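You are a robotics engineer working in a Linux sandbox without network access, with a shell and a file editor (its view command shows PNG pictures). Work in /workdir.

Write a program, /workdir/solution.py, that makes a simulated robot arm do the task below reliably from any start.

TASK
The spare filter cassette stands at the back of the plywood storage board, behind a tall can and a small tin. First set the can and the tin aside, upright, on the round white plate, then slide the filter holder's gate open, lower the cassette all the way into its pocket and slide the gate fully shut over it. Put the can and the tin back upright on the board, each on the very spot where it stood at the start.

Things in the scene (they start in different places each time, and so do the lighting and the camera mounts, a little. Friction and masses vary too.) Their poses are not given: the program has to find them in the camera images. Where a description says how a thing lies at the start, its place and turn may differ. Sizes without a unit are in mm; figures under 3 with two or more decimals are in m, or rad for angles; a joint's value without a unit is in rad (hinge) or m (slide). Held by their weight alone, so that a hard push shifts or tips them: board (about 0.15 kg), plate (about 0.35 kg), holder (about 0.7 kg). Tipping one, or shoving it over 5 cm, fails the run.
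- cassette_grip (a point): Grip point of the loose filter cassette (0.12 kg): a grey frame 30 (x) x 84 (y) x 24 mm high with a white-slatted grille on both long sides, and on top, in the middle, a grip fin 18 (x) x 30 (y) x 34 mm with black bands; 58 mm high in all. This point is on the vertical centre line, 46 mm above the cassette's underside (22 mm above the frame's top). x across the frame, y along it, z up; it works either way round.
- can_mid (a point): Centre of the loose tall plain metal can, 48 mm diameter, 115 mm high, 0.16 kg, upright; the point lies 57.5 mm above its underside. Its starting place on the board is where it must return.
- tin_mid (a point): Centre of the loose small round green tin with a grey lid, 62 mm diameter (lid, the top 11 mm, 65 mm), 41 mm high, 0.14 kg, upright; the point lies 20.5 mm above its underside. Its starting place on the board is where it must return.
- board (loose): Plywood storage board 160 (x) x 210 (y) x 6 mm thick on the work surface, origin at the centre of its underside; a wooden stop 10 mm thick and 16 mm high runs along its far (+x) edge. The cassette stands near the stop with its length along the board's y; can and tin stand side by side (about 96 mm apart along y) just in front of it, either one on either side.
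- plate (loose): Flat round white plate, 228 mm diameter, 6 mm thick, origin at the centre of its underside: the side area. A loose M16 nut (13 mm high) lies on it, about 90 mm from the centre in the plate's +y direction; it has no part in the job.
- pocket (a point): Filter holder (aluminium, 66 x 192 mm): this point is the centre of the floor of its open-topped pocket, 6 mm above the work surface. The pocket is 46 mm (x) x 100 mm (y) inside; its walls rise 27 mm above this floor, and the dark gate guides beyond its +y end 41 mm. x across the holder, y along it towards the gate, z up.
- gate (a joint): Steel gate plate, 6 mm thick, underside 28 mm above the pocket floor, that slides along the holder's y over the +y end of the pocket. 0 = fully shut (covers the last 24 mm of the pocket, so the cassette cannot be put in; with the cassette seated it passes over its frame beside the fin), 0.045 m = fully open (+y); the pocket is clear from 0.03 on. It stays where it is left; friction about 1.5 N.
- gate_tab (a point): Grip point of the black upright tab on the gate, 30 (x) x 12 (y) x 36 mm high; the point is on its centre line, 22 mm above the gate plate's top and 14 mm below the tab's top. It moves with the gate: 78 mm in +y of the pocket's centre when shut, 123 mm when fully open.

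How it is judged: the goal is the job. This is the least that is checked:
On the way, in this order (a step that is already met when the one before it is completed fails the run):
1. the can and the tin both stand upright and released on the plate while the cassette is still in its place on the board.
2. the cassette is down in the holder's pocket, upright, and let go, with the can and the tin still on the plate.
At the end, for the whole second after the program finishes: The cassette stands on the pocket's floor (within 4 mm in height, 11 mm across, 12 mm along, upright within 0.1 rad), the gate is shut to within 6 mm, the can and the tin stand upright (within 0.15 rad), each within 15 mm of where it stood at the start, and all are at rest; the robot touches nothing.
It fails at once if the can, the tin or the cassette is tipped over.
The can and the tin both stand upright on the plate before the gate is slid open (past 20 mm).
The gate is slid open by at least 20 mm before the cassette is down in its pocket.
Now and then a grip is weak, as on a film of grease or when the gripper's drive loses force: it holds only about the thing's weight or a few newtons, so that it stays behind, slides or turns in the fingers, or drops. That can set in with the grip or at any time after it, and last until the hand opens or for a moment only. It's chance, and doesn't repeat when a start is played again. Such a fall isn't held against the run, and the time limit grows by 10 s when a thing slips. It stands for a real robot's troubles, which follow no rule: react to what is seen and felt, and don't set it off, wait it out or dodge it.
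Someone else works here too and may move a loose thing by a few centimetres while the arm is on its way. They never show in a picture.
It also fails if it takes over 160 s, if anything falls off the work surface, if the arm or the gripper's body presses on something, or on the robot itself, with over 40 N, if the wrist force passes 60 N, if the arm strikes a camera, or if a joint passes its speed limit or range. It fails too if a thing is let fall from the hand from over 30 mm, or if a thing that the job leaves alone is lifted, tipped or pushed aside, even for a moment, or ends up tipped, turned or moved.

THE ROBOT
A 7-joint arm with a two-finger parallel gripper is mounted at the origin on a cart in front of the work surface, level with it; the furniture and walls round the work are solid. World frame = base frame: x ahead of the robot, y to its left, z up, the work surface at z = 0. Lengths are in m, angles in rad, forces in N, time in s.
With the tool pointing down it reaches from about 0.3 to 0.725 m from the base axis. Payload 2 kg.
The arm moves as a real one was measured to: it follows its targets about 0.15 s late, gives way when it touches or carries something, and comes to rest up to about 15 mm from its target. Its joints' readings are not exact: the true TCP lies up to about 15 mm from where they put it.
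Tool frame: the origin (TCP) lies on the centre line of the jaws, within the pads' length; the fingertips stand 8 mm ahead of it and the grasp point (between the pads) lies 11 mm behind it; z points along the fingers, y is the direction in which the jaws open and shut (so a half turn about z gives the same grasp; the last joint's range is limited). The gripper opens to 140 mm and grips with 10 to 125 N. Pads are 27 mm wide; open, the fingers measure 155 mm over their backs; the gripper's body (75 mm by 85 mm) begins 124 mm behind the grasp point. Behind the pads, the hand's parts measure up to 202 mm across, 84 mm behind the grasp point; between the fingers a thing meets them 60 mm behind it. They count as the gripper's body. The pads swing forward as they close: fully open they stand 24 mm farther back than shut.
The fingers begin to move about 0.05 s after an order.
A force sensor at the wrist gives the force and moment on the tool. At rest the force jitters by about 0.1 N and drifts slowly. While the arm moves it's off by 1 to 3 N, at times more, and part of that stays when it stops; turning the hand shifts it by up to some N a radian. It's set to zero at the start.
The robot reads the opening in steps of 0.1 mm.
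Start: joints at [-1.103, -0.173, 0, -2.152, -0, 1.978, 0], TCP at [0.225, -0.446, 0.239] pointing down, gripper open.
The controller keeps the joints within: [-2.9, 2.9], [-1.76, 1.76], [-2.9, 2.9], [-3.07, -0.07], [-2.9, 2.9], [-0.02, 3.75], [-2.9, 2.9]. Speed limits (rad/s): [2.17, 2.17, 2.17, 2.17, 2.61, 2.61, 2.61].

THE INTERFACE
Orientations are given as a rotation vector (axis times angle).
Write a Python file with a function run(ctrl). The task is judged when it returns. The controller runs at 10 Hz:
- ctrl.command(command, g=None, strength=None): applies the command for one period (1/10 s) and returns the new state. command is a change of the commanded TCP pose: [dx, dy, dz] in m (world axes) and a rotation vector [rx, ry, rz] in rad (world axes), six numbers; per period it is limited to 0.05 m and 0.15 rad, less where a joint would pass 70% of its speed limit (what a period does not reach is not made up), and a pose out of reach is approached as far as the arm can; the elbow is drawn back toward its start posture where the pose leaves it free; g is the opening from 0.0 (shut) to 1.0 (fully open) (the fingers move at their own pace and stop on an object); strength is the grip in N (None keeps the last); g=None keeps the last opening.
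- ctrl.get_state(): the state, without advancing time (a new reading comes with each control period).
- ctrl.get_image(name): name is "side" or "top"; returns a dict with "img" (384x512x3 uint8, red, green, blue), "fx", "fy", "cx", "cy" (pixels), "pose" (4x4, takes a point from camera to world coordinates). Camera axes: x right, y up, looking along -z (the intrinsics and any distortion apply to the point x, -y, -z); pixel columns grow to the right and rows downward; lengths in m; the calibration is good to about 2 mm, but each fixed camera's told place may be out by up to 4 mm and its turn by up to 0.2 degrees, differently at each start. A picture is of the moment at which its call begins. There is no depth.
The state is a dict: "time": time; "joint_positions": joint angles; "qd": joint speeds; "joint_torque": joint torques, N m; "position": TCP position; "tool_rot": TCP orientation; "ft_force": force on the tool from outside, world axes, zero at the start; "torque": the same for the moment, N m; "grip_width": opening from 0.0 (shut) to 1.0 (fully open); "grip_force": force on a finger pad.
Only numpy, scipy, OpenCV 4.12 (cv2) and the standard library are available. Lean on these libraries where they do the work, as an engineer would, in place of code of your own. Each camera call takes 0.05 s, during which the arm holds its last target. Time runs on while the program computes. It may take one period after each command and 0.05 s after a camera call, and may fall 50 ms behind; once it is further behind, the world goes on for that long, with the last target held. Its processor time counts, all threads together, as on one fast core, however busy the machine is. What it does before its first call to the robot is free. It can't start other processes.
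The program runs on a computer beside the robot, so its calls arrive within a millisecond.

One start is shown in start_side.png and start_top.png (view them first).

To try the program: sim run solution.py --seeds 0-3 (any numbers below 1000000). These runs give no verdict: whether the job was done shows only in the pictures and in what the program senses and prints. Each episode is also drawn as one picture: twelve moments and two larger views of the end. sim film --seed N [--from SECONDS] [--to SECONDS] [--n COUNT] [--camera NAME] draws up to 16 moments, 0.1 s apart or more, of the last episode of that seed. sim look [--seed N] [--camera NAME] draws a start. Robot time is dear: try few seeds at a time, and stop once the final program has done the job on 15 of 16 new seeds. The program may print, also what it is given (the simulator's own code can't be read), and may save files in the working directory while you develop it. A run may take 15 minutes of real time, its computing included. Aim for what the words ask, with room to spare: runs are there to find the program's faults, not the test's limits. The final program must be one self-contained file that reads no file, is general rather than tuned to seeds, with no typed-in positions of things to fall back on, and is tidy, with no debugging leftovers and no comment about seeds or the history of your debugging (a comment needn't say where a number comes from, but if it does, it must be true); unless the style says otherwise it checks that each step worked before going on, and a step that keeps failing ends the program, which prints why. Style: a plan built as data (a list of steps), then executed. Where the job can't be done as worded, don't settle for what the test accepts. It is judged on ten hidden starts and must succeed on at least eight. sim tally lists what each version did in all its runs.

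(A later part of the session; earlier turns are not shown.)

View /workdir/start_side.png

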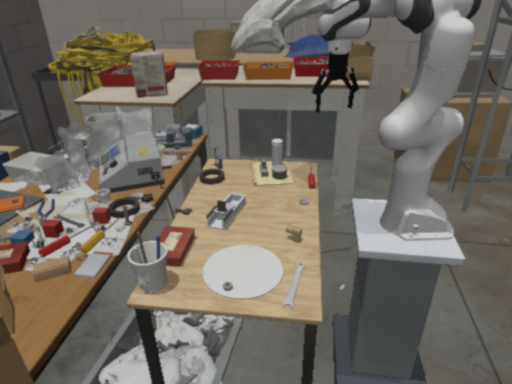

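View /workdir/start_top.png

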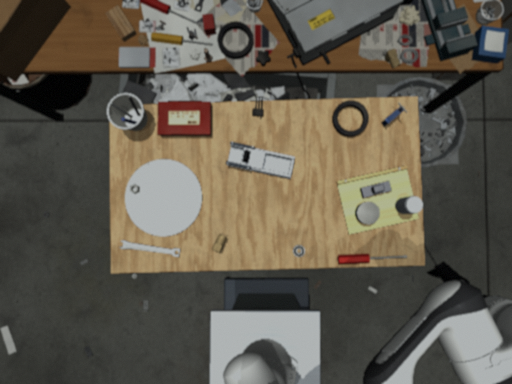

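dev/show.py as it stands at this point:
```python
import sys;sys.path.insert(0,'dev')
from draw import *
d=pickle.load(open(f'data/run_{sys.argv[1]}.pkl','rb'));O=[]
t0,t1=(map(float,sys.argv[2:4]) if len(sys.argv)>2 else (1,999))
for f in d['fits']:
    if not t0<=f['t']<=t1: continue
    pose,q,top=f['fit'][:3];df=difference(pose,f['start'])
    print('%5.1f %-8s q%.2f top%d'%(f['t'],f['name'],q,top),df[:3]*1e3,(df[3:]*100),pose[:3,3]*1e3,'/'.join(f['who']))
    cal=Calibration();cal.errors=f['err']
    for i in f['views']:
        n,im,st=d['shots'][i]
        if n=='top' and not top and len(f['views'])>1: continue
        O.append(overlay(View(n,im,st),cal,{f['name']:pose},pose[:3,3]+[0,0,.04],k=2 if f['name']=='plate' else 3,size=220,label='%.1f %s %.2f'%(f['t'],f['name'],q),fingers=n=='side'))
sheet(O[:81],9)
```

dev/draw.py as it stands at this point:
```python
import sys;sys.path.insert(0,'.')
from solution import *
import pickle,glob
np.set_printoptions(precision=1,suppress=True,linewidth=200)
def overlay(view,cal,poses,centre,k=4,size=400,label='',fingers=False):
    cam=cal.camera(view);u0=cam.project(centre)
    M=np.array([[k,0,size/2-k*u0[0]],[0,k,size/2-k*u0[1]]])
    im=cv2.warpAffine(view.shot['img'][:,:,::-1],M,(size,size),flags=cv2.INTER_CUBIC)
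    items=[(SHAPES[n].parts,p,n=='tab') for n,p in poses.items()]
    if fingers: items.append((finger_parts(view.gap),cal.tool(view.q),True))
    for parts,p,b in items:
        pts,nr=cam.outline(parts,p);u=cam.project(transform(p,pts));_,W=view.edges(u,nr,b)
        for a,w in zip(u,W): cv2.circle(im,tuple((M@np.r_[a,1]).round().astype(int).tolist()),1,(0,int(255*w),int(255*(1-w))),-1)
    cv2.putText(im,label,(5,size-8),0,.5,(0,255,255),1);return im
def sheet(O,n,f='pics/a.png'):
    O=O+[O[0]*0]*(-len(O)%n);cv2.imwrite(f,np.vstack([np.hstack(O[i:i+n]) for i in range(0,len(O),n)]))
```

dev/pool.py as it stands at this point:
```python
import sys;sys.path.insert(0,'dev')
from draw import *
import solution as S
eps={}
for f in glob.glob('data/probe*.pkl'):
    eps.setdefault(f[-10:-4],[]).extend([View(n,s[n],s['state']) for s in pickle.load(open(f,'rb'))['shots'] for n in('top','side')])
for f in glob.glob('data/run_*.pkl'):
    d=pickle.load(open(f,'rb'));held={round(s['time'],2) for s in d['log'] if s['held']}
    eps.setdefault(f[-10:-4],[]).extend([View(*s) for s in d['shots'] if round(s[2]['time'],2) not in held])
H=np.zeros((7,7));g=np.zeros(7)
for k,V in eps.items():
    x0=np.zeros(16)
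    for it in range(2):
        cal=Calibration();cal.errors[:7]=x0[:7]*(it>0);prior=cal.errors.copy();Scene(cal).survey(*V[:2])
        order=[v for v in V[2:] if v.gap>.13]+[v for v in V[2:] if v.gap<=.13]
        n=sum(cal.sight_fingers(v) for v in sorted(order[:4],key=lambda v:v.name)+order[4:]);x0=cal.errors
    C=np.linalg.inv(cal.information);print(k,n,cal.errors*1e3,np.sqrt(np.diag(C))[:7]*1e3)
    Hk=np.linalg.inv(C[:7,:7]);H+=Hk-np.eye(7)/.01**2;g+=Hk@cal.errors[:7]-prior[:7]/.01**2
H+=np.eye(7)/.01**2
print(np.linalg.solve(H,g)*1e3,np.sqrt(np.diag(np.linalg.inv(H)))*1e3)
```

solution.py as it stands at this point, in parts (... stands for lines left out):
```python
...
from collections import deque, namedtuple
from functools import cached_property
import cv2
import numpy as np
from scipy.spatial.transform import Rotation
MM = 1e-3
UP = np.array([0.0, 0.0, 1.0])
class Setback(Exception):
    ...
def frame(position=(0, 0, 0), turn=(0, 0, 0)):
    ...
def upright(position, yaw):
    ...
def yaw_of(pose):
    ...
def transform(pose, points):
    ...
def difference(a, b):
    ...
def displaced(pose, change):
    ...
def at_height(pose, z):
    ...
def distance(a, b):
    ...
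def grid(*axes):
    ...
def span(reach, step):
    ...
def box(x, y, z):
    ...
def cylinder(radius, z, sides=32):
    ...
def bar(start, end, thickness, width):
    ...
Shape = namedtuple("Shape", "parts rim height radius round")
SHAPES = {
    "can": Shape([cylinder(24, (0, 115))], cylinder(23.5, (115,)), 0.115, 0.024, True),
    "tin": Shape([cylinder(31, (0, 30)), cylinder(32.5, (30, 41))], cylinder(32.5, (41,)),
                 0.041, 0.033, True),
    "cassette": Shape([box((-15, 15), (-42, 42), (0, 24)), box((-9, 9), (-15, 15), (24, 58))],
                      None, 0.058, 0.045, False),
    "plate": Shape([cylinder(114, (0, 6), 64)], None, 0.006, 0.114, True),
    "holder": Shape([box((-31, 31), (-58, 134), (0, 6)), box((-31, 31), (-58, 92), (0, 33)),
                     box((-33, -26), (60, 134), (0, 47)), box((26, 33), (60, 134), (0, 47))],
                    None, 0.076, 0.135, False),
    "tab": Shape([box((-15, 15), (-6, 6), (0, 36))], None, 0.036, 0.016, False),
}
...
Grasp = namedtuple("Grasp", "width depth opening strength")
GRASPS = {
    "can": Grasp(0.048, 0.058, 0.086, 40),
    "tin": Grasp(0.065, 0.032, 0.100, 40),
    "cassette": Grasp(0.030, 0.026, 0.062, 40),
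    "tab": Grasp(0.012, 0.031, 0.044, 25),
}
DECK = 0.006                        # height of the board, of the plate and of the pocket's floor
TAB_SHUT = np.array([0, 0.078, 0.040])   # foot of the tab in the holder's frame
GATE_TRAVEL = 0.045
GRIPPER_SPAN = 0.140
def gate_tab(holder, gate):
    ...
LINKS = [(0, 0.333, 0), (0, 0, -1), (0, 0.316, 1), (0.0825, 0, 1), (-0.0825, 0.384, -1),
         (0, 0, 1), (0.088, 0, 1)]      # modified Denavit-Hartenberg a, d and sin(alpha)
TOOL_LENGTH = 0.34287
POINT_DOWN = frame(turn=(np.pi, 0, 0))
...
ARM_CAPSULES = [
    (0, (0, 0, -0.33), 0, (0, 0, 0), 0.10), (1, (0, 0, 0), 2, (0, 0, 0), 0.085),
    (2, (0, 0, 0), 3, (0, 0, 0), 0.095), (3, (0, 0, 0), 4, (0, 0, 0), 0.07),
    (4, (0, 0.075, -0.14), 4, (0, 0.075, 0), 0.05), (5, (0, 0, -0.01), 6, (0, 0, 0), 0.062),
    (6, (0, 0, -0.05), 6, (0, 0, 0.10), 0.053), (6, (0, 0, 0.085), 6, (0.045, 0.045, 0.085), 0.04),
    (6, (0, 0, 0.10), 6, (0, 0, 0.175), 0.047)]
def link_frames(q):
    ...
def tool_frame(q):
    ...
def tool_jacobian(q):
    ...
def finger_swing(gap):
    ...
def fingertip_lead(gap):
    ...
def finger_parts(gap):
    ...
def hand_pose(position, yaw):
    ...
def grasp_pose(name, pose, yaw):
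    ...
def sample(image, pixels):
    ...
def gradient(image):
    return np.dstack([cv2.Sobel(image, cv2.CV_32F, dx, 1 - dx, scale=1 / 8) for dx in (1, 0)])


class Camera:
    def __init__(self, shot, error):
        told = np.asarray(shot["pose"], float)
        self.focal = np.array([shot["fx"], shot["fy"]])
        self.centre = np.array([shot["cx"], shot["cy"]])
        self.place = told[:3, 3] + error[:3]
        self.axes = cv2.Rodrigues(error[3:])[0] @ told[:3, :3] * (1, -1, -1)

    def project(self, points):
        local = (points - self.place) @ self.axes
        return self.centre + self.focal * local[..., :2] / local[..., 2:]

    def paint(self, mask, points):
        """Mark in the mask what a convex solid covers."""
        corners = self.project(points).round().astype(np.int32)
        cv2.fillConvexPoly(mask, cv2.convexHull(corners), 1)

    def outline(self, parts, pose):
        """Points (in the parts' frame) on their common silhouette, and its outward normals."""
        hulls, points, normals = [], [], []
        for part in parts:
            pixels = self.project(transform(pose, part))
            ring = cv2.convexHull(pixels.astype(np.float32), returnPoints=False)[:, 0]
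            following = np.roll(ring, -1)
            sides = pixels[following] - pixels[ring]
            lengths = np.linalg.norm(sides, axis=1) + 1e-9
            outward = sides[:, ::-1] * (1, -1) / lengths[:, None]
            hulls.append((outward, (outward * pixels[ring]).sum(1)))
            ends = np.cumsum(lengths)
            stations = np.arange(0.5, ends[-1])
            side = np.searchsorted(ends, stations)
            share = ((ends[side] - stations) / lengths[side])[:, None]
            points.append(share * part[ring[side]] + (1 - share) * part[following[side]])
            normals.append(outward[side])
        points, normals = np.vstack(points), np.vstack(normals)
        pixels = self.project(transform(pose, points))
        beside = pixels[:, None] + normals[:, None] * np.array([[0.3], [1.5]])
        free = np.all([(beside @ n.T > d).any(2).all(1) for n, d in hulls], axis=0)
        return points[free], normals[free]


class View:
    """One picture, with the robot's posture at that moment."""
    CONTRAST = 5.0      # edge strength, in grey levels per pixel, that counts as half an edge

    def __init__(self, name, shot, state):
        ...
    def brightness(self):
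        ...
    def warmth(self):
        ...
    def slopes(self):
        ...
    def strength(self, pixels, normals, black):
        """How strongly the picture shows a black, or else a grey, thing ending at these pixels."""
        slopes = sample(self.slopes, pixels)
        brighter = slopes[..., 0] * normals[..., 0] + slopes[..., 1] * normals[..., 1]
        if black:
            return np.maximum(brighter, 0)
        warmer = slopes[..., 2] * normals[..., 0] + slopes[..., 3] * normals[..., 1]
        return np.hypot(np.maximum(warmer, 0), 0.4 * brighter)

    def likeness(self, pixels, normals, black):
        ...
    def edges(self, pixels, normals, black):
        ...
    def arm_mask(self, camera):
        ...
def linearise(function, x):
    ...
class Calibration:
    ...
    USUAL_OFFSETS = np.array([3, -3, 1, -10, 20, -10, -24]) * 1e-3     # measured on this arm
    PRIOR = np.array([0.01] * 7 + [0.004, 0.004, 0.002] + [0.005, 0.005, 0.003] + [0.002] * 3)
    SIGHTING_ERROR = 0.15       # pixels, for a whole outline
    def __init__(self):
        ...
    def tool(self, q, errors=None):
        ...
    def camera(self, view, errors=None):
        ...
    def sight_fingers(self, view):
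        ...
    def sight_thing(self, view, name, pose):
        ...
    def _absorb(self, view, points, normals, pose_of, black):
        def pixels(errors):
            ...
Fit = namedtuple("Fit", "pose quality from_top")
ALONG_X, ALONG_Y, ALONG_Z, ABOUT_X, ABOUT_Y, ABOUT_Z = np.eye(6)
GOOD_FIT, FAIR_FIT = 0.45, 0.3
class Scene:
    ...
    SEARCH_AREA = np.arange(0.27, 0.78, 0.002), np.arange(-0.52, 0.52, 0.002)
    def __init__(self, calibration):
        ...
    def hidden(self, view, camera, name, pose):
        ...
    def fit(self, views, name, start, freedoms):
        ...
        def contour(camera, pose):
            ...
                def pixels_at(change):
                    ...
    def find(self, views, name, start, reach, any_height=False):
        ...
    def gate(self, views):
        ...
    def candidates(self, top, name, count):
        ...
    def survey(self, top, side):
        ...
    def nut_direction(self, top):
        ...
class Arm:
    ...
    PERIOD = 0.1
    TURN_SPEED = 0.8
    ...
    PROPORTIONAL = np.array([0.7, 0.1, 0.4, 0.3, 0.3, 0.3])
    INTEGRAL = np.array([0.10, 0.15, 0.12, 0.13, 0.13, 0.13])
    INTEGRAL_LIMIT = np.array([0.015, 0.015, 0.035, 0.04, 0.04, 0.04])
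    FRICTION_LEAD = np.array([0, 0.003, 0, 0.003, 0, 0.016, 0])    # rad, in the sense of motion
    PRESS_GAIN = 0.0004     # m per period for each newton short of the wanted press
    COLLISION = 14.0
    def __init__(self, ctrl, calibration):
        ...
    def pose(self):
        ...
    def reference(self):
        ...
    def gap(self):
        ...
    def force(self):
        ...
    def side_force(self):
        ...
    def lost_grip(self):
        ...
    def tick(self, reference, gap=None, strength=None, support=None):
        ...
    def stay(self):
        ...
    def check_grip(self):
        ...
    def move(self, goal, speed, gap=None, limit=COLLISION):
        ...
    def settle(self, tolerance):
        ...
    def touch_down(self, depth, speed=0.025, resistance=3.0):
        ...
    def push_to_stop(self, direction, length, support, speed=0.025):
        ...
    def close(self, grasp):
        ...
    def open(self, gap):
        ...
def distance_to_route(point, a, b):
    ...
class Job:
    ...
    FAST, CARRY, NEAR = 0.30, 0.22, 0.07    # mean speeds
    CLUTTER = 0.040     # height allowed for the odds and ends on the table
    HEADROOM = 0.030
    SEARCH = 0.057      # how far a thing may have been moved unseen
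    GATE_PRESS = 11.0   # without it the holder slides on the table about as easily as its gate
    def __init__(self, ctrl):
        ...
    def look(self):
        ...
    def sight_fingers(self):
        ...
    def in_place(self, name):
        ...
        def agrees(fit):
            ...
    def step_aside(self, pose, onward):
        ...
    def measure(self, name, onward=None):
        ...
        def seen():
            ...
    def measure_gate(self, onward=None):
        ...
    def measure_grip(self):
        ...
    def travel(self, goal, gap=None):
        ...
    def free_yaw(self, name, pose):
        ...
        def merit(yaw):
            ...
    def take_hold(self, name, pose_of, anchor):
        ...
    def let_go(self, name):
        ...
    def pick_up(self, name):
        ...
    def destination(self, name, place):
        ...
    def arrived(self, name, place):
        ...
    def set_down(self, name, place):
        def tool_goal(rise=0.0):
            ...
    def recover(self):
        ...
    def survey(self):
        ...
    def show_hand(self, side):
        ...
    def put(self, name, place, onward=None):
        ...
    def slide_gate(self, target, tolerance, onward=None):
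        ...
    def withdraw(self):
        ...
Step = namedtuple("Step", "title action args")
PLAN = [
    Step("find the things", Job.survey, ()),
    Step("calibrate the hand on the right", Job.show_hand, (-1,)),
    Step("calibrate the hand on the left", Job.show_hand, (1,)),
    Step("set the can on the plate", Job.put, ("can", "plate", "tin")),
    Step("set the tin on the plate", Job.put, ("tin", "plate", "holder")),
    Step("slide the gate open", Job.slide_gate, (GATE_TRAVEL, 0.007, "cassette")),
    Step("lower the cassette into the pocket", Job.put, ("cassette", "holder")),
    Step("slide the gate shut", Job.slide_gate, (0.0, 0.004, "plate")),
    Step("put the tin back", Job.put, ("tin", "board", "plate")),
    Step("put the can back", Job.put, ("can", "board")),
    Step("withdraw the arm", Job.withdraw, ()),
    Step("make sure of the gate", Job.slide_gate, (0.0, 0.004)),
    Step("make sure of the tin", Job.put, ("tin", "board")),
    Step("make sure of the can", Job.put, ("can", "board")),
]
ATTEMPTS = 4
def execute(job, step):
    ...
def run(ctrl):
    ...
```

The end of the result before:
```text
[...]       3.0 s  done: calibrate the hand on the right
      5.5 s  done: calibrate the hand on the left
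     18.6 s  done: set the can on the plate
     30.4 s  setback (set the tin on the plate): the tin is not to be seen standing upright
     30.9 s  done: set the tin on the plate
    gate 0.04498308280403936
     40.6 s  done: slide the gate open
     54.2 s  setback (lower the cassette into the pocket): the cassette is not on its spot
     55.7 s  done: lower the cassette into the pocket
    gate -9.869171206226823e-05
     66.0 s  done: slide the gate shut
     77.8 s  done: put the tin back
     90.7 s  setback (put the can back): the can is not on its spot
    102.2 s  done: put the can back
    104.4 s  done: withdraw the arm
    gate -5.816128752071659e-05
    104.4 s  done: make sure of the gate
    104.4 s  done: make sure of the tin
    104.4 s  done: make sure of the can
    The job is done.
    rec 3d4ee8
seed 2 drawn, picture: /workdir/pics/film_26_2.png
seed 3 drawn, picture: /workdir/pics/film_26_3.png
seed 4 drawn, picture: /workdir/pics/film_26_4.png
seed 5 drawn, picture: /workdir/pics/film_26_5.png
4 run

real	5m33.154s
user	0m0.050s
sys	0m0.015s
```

```bash
cd /workdir; python3 dev/show.py ffe44b 37 57; cp pics/a.png pics/b.png; python3 dev/show.py 3d4ee8 28 103
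```

View /workdir/pics/b.png

View /workdir/pics/a.png

```text
 37.9 holder   q0.78 top1 [2.8 1.2 0. ] [ 0.   0.  -0.2] [ 467.7 -342.4    0. ] find/seen/measure
 37.9 tab      q0.90 top1 [ 3.7 24.8  0. ] [0. 0. 0.] [ 489.5 -218.8   40. ] gate/measure_gate/slide_gate
 37.9 cassette q0.72 top0 [-0.  -0.4  0. ] [0.  0.  6.1] [531.8 -28.7   6. ] find/in_place/put
 39.8 cassette q0.76 top0 [ 0.4 -0.2  0. ] [0.  0.  5.5] [532.3 -28.5   6. ] find/in_place/take_hold
 44.9 holder   q0.80 top0 [ 0.6 -0.7  0. ] [0.  0.  0.3] [ 468.3 -343.1    0. ] find/in_place/set_down
 44.9 cassette q0.10 top0 [ 1.7 -0.3  3.8] [0. 0. 0.] [ 469.3 -340.5  108.9] measure_grip/set_down/put
 44.9 cassette q0.11 top0 [ 2.5 -0.4 16.8] [ -4.6 -25.5   0.1] [ 470.  -340.6  108.9] measure_grip/set_down/put
 50.4 cassette q0.48 top1 [ 13.6 -19.9   0. ] [ 0.   0.  -0.7] [ 482.2 -361.3    6. ] find/seen/measure
 50.4 holder   q0.79 top1 [-0.1  0.2  0. ] [ 0.   0.  -0.1] [ 467.7 -342.3    0. ] find/seen/measure
 50.4 tab      q0.91 top1 [ 3.6 24.6  0. ] [0. 0. 0.] [ 489.4 -218.8   40. ] gate/measure_gate/put
 51.4 cassette q0.40 top1 [-1.6 -7.5  0. ] [ 0.   0.  -1.1] [ 480.6 -368.8    6. ] find/in_place/put
 51.4 cassette q0.49 top1 [ 0. -0.  0.] [ 0.  0. -0.] [ 482.2 -361.4    6. ] find/in_place/put
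 53.5 cassette q0.00 top0 [-35.3  36.9   0. ] [0.  0.  0.5] [ 446.9 -324.5    6. ] find/in_place/take_hold
 53.5 cassette q0.00 top0 [-3.6  2.9  0. ] [ 0.   0.  29.5] [ 478.5 -358.4    6. ] find/in_place/take_hold
 53.5 cassette q0.00 top0 [-35.3  36.9   0. ] [0.  0.  0.5] [ 446.9 -324.5    6. ] find/seen/measure
 55.8 cassette q0.50 top1 [ 0.3 -0.1  0. ] [ 0.   0.  -0.7] [ 482.4 -361.5    6. ] find/seen/measure
 30.4 tin      q0.43 top1 [-1.8  2.4  0. ] [0. 0. 0.] [521.9  18.4   6. ] find/seen/measure
 30.9 tin      q0.46 top1 [-1.6  2.8  0. ] [0. 0. 0.] [522.1  18.7   6. ] find/in_place/put
 30.9 tin      q0.45 top1 [-0.1 -0.3  0. ] [0. 0. 0.] [522.   18.4   6. ] find/seen/measure
 30.9 holder   q0.76 top1 [-0.1  0.3  0. ] [0.  0.  0.2] [449.  251.2   0. ] find/in_place/slide_gate
 32.5 holder   q0.79 top0 [-0.1  0.1  0. ] [0.  0.  0.6] [448.9 251.2   0. ] find/in_place/take_hold
 40.6 holder   q0.74 top1 [0.5 3.2 0. ] [ 0.   0.  -1.9] [449.5 254.4   0. ] find/seen/measure
 40.6 tab      q0.95 top1 [ 3.6 22.2  0. ] [0. 0. 0.] [469.1 375.8  40. ] gate/measure_gate/slide_gate
 40.6 cassette q0.73 top1 [-0. -0.  0.] [0.  0.  0.2] [ 530.9 -283.4    6. ] find/in_place/put
 42.7 cassette q0.70 top0 [ 1.5 -2.   0. ] [0. 0. 7.] [ 532.3 -285.4    6. ] find/in_place/take_hold
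 48.6 holder   q0.80 top0 [0.3 0.2 0. ] [0.  0.  1.5] [449.8 254.6   0. ] find/in_place/set_down
 48.6 cassette q0.67 top0 [ 2.9 -0.5  2.2] [0. 0. 0.] [450.6 256.2 105.4] measure_grip/set_down/put
 48.6 cassette q0.75 top0 [ 5.1 -0.9 13.5] [ -3.3 -19.6  -0.1] [452.6 255.8 103.7] measure_grip/set_down/put
 54.2 cassette q0.56 top1 [ -3.4 -17.1   0. ] [ 0.   0.  -0.5] [447.3 237.6   6. ] find/seen/measure
 54.2 holder   q0.74 top1 [0. 0. 0.] [ 0.  0. -0.] [449.5 254.4   0. ] find/seen/measure
 54.2 tab      q0.95 top1 [ 3.6 22.2  0. ] [0. 0. 0.] [469.2 375.8  40. ] gate/measure_gate/put
 55.7 cassette q0.61 top1 [ 2.8 16.3  0. ] [ 0.  0. -1.] [450.  253.9   6. ] find/in_place/put
 55.7 cassette q0.60 top1 [0.  0.1 0. ] [0.  0.  0.1] [450.1 254.    6. ] find/seen/measure
 55.7 holder   q0.74 top1 [-0.  0.  0.] [ 0.  0. -0.] [449.5 254.4   0. ] find/seen/measure
 55.7 tab      q0.95 top1 [ 3.5 22.2  0. ] [0. 0. 0.] [469.1 375.8  40. ] gate/measure_gate/put
 55.7 holder   q0.74 top1 [-0.  0.  0.] [0. 0. 0.] [449.5 254.4   0. ] find/in_place/slide_gate
 58.4 holder   q0.75 top1 [-0.1  0.1  0. ] [0.  0.  0.2] [449.3 254.5   0. ] find/in_place/take_hold
 66.0 holder   q0.76 top1 [-1.7 -5.6  0. ] [ 0.   0.  -1.3] [447.7 248.9   0. ] find/seen/measure
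 66.0 tab      q0.97 top1 [ -3.5 -22.3   0. ] [0. 0. 0.] [461.4 325.6  40. ] gate/measure_gate/slide_gate
 66.0 tin      q0.54 top1 [ 0.8 -1.1  0. ] [0. 0. 0.] [522.7  17.2   6. ] find/in_place/put
 68.1 tin      q0.63 top0 [ 1.4 -2.5  0. ] [0. 0. 0.] [524.1  14.7   6. ] find/in_place/take_hold
 73.0 tin      q0.48 top0 [ 2.  -0.   0.5] [0. 0. 0.] [ 489.9 -217.7   68. ] measure_grip/set_down/put
 73.0 tin      q0.57 top0 [ 4.8  0.  18. ] [-0.1 -8.2  0. ] [ 492.7 -217.8   69.5] measure_grip/set_down/put
 77.8 tin      q0.76 top1 [-1.   2.2  0. ] [0. 0. 0.] [ 487.9 -217.4    6. ] find/seen/measure
 77.8 can      q0.56 top1 [-0.  0.  0.] [0. 0. 0.] [624.6 -16.3   6. ] find/in_place/put
 79.8 can      q0.67 top0 [ 0.5 -0.4  0. ] [0. 0. 0.] [625.1 -16.7   6. ] find/in_place/take_hold
 84.9 can      q0.36 top0 [ 1.9 -0.1 -5.2] [0. 0. 0.] [ 456.6 -323.1   70.3] measure_grip/set_down/put
 84.9 can      q0.52 top0 [-11.    0.4  24.7] [-0.  -0.9  0. ] [ 443.5 -322.9   71.3] measure_grip/set_down/put
 90.7 can      q0.71 top1 [11.9  2.   0. ] [0. 0. 0.] [ 467.8 -322.     6. ] find/seen/measure
 91.2 can      q0.70 top1 [-0. -0.  0.] [0. 0. 0.] [ 467.8 -322.     6. ] find/in_place/put
 93.3 can      q0.63 top0 [ 0.9 -0.5  0. ] [0. 0. 0.] [ 468.7 -322.4    6. ] find/in_place/take_hold
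 97.4 can      q0.40 top0 [ 1.9  0.  -1. ] [0. 0. 0.] [ 461.5 -323.4   69.3] measure_grip/set_down/put
 97.4 can      q0.50 top0 [-16.1  -0.1  28.2] [0.  0.8 0. ] [ 443.8 -323.4   69.5] measure_grip/set_down/put
102.2 can      q0.73 top1 [1.  2.4 0. ] [0. 0. 0.] [ 455.9 -322.     6. ] find/seen/measure
```

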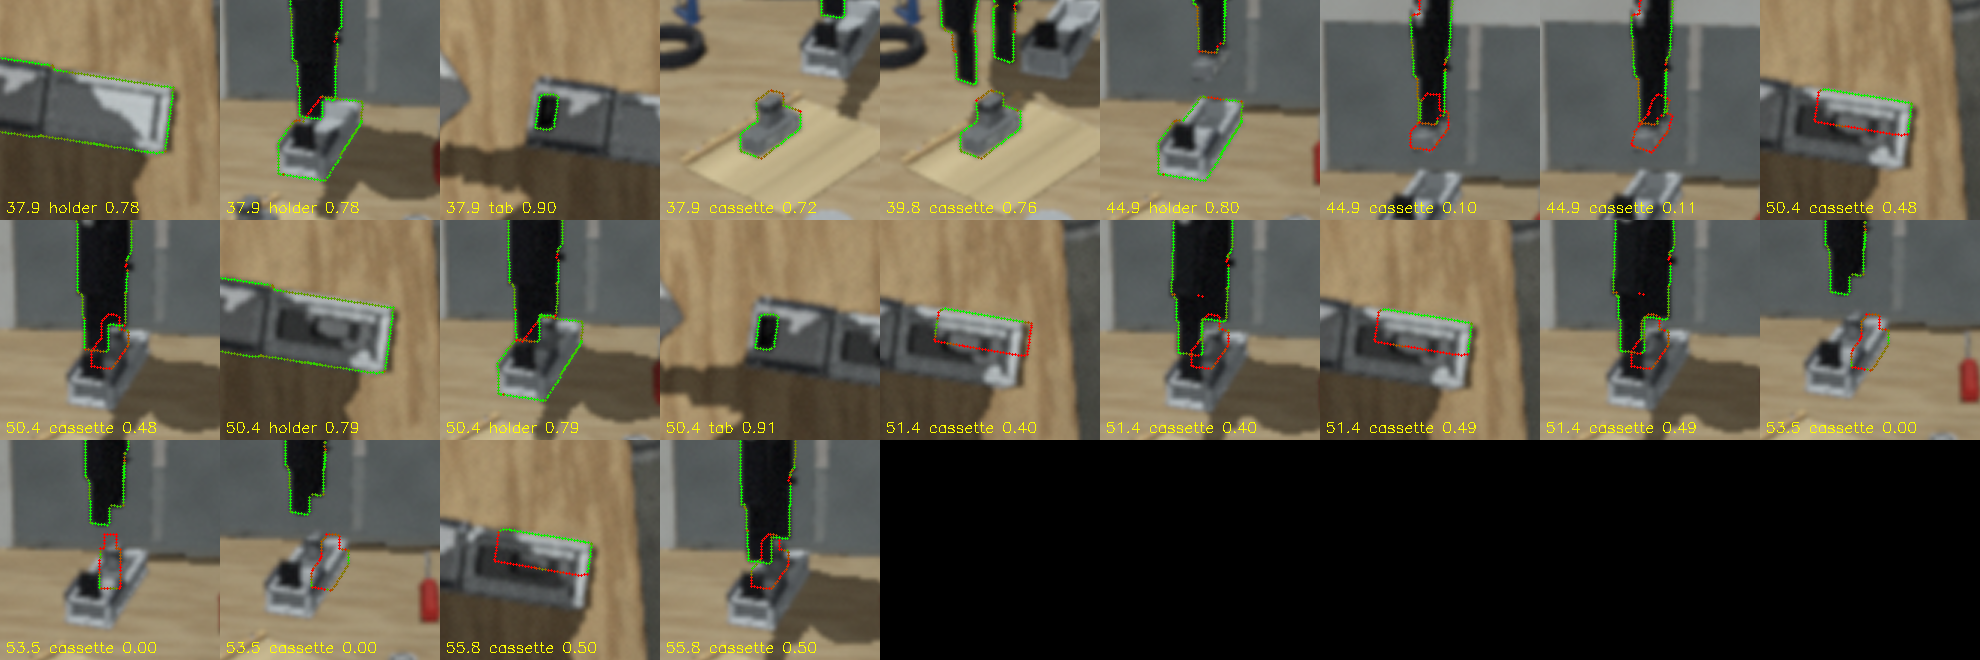

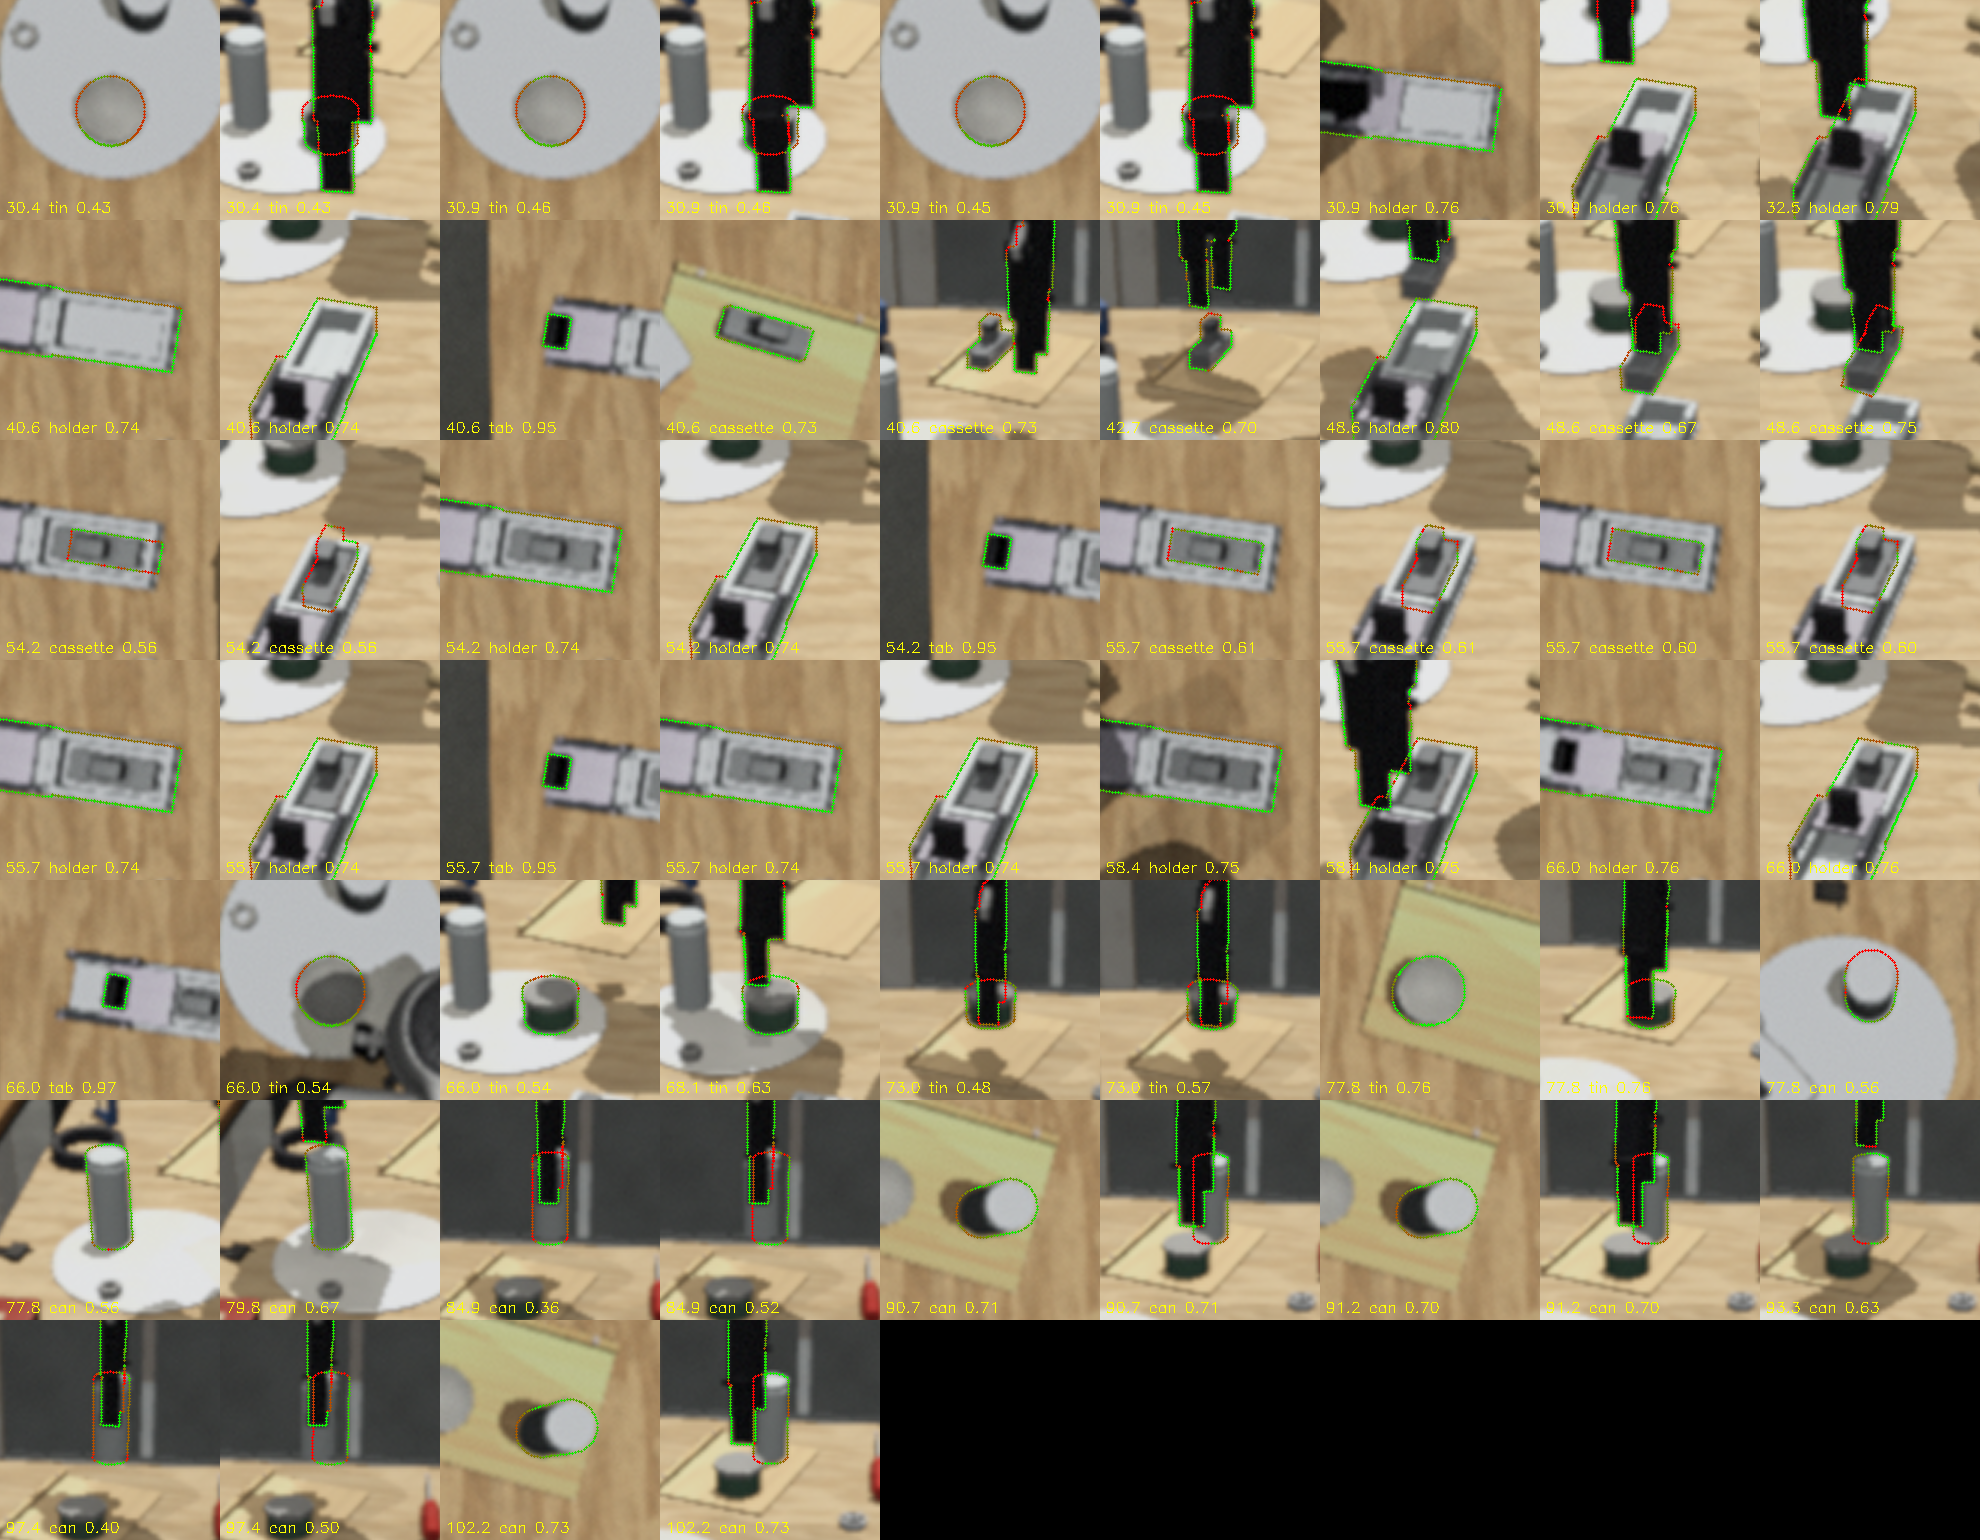

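```bash
cd /workdir; python3 - <<'E'
s=open('solution.py').read()
def rep(a,b):
    global s
    assert s.count(a)==1,(s.count(a),a); s=s.replace(a,b)
rep("0.4 * brighter)","self.GREY_WEIGHT * brighter)")
rep('''counts as half an edge
''','''counts as half an edge
    GREY_WEIGHT = 0.4   # of a step in brightness, which may be a shadow, against one in warmth
''')
open('solution.py','w').write(s)
E
cat > dev/ev.py <<'E'
import sys;sys.path.insert(0,'dev')
from draw import *
from multiprocessing import Pool
C=[]
for f in sorted(glob.glob('data/run_*.pkl')):
    d=pickle.load(open(f,'rb'));seen=set()
    for x in d['fits']:
        if x['t']>3 and x['who'][0]=='find' and len(x['views'])==2 and x['name'] in('can','tin','cassette') and (x['views'][0],x['name']) not in seen:
            if x['name']=='cassette' and distance(x['start'],x['poses']['holder'])<.06: continue
            seen.add((x['views'][0],x['name']));p=x['fit'][0] if x['fit'][2] else x['start']
            C.append((f[9:15],x,[d['shots'][i] for i in x['views']],p))
def job(a):
    View.CONTRAST,View.GREY_WEIGHT=a;R=[]
    for k,x,sh,p in C:
        cal=Calibration();cal.errors=x['err'];sc=Scene(cal);sc.poses=x['poses'];V=[View(*s) for s in sh]
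        t=sc.find(V,x['name'],p,.003);w=sc.find(V,x['name'],p,.057)
        fs=[sc.find(V,x['name'],frame((dx,dy,0))@p,.003) for dx,dy in((.02,0),(-.02,0),(0,.025),(0,-.025),(.03,.03),(-.03,-.03))]
        R.append((t.from_top,t.quality,w.quality,distance(w.pose,p)*1e3,max([f.quality for f in fs if distance(f.pose,p)>.012]+[0]),distance(t.pose,p)*1e3))
    R=np.array(R);o=f'{a}\n'
    for top in(1,0):
        r=R[R[:,0]==top];o+=' top%d n%d true q min %.2f p10 %.2f | false q max %.2f p90 %.2f | margin min %.2f p10 %.2f | wide wrong %d | near err max %.1f\n'%(top,len(r),r[:,1].min(),np.percentile(r[:,1],10),r[:,4].max(),np.percentile(r[:,4],90),(r[:,1]-r[:,4]).min(),np.percentile(r[:,1]-r[:,4],10),(r[:,3]>8).sum(),r[:,5].max())
    return o
with Pool(4) as p: print(*p.map(job,[(5,.4),(3,.4),(5,.7),(3,.7),(2,.4),(4,1.),(4,.55),(3,.25)]),sep='')
E
OMP_NUM_THREADS=1 python3 dev/ev.py
```

```text
(5, 0.4)
 top1 n42 true q min 0.43 p10 0.55 | false q max 0.52 p90 0.34 | margin min 0.21 p10 0.26 | wide wrong 0 | near err max 0.4
 top0 n34 true q min 0.39 p10 0.44 | false q max 0.58 p90 0.48 | margin min -0.02 p10 0.05 | wide wrong 2 | near err max 5.2
(3, 0.4)
 top1 n42 true q min 0.52 p10 0.61 | false q max 0.47 p90 0.37 | margin min 0.24 p10 0.29 | wide wrong 0 | near err max 1.0
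 top0 n34 true q min 0.48 p10 0.52 | false q max 0.61 p90 0.52 | margin min -0.02 p10 0.06 | wide wrong 2 | near err max 4.9
(5, 0.7)
 top1 n42 true q min 0.52 p10 0.59 | false q max 0.45 p90 0.36 | margin min 0.23 p10 0.31 | wide wrong 0 | near err max 1.1
 top0 n34 true q min 0.48 p10 0.51 | false q max 0.63 p90 0.52 | margin min -0.00 p10 0.06 | wide wrong 2 | near err max 5.6
(3, 0.7)
 top1 n42 true q min 0.58 p10 0.62 | false q max 0.49 p90 0.39 | margin min 0.23 p10 0.32 | wide wrong 0 | near err max 1.6
 top0 n34 true q min 0.52 p10 0.58 | false q max 0.65 p90 0.57 | margin min 0.00 p10 0.07 | wide wrong 3 | near err max 5.1
(2, 0.4)
 top1 n42 true q min 0.56 p10 0.63 | false q max 0.49 p90 0.39 | margin min 0.23 p10 0.31 | wide wrong 0 | near err max 1.6
 top0 n34 true q min 0.51 p10 0.55 | false q max 0.63 p90 0.56 | margin min -0.02 p10 0.08 | wide wrong 2 | near err max 4.7
(4, 1.0)
 top1 n42 true q min 0.58 p10 0.62 | false q max 0.47 p90 0.40 | margin min 0.23 p10 0.32 | wide wrong 0 | near err max 1.6
 top0 n34 true q min 0.52 p10 0.58 | false q max 0.66 p90 0.57 | margin min 0.02 p10 0.06 | wide wrong 3 | near err max 5.1
(4, 0.55)
 top1 n42 true q min 0.52 p10 0.60 | false q max 0.46 p90 0.37 | margin min 0.23 p10 0.31 | wide wrong 0 | near err max 1.1
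 top0 n34 true q min 0.48 p10 0.51 | false q max 0.62 p90 0.52 | margin min -0.01 p10 0.07 | wide wrong 2 | near err max 5.4
(3, 0.25)
 top1 n42 true q min 0.44 p10 0.58 | false q max 0.47 p90 0.35 | margin min 0.23 p10 0.27 | wide wrong 0 | near err max 0.6
 top0 n34 true q min 0.44 p10 0.46 | false q max 0.59 p90 0.50 | margin min -0.02 p10 0.07 | wide wrong 2 | near err max 4.5
```

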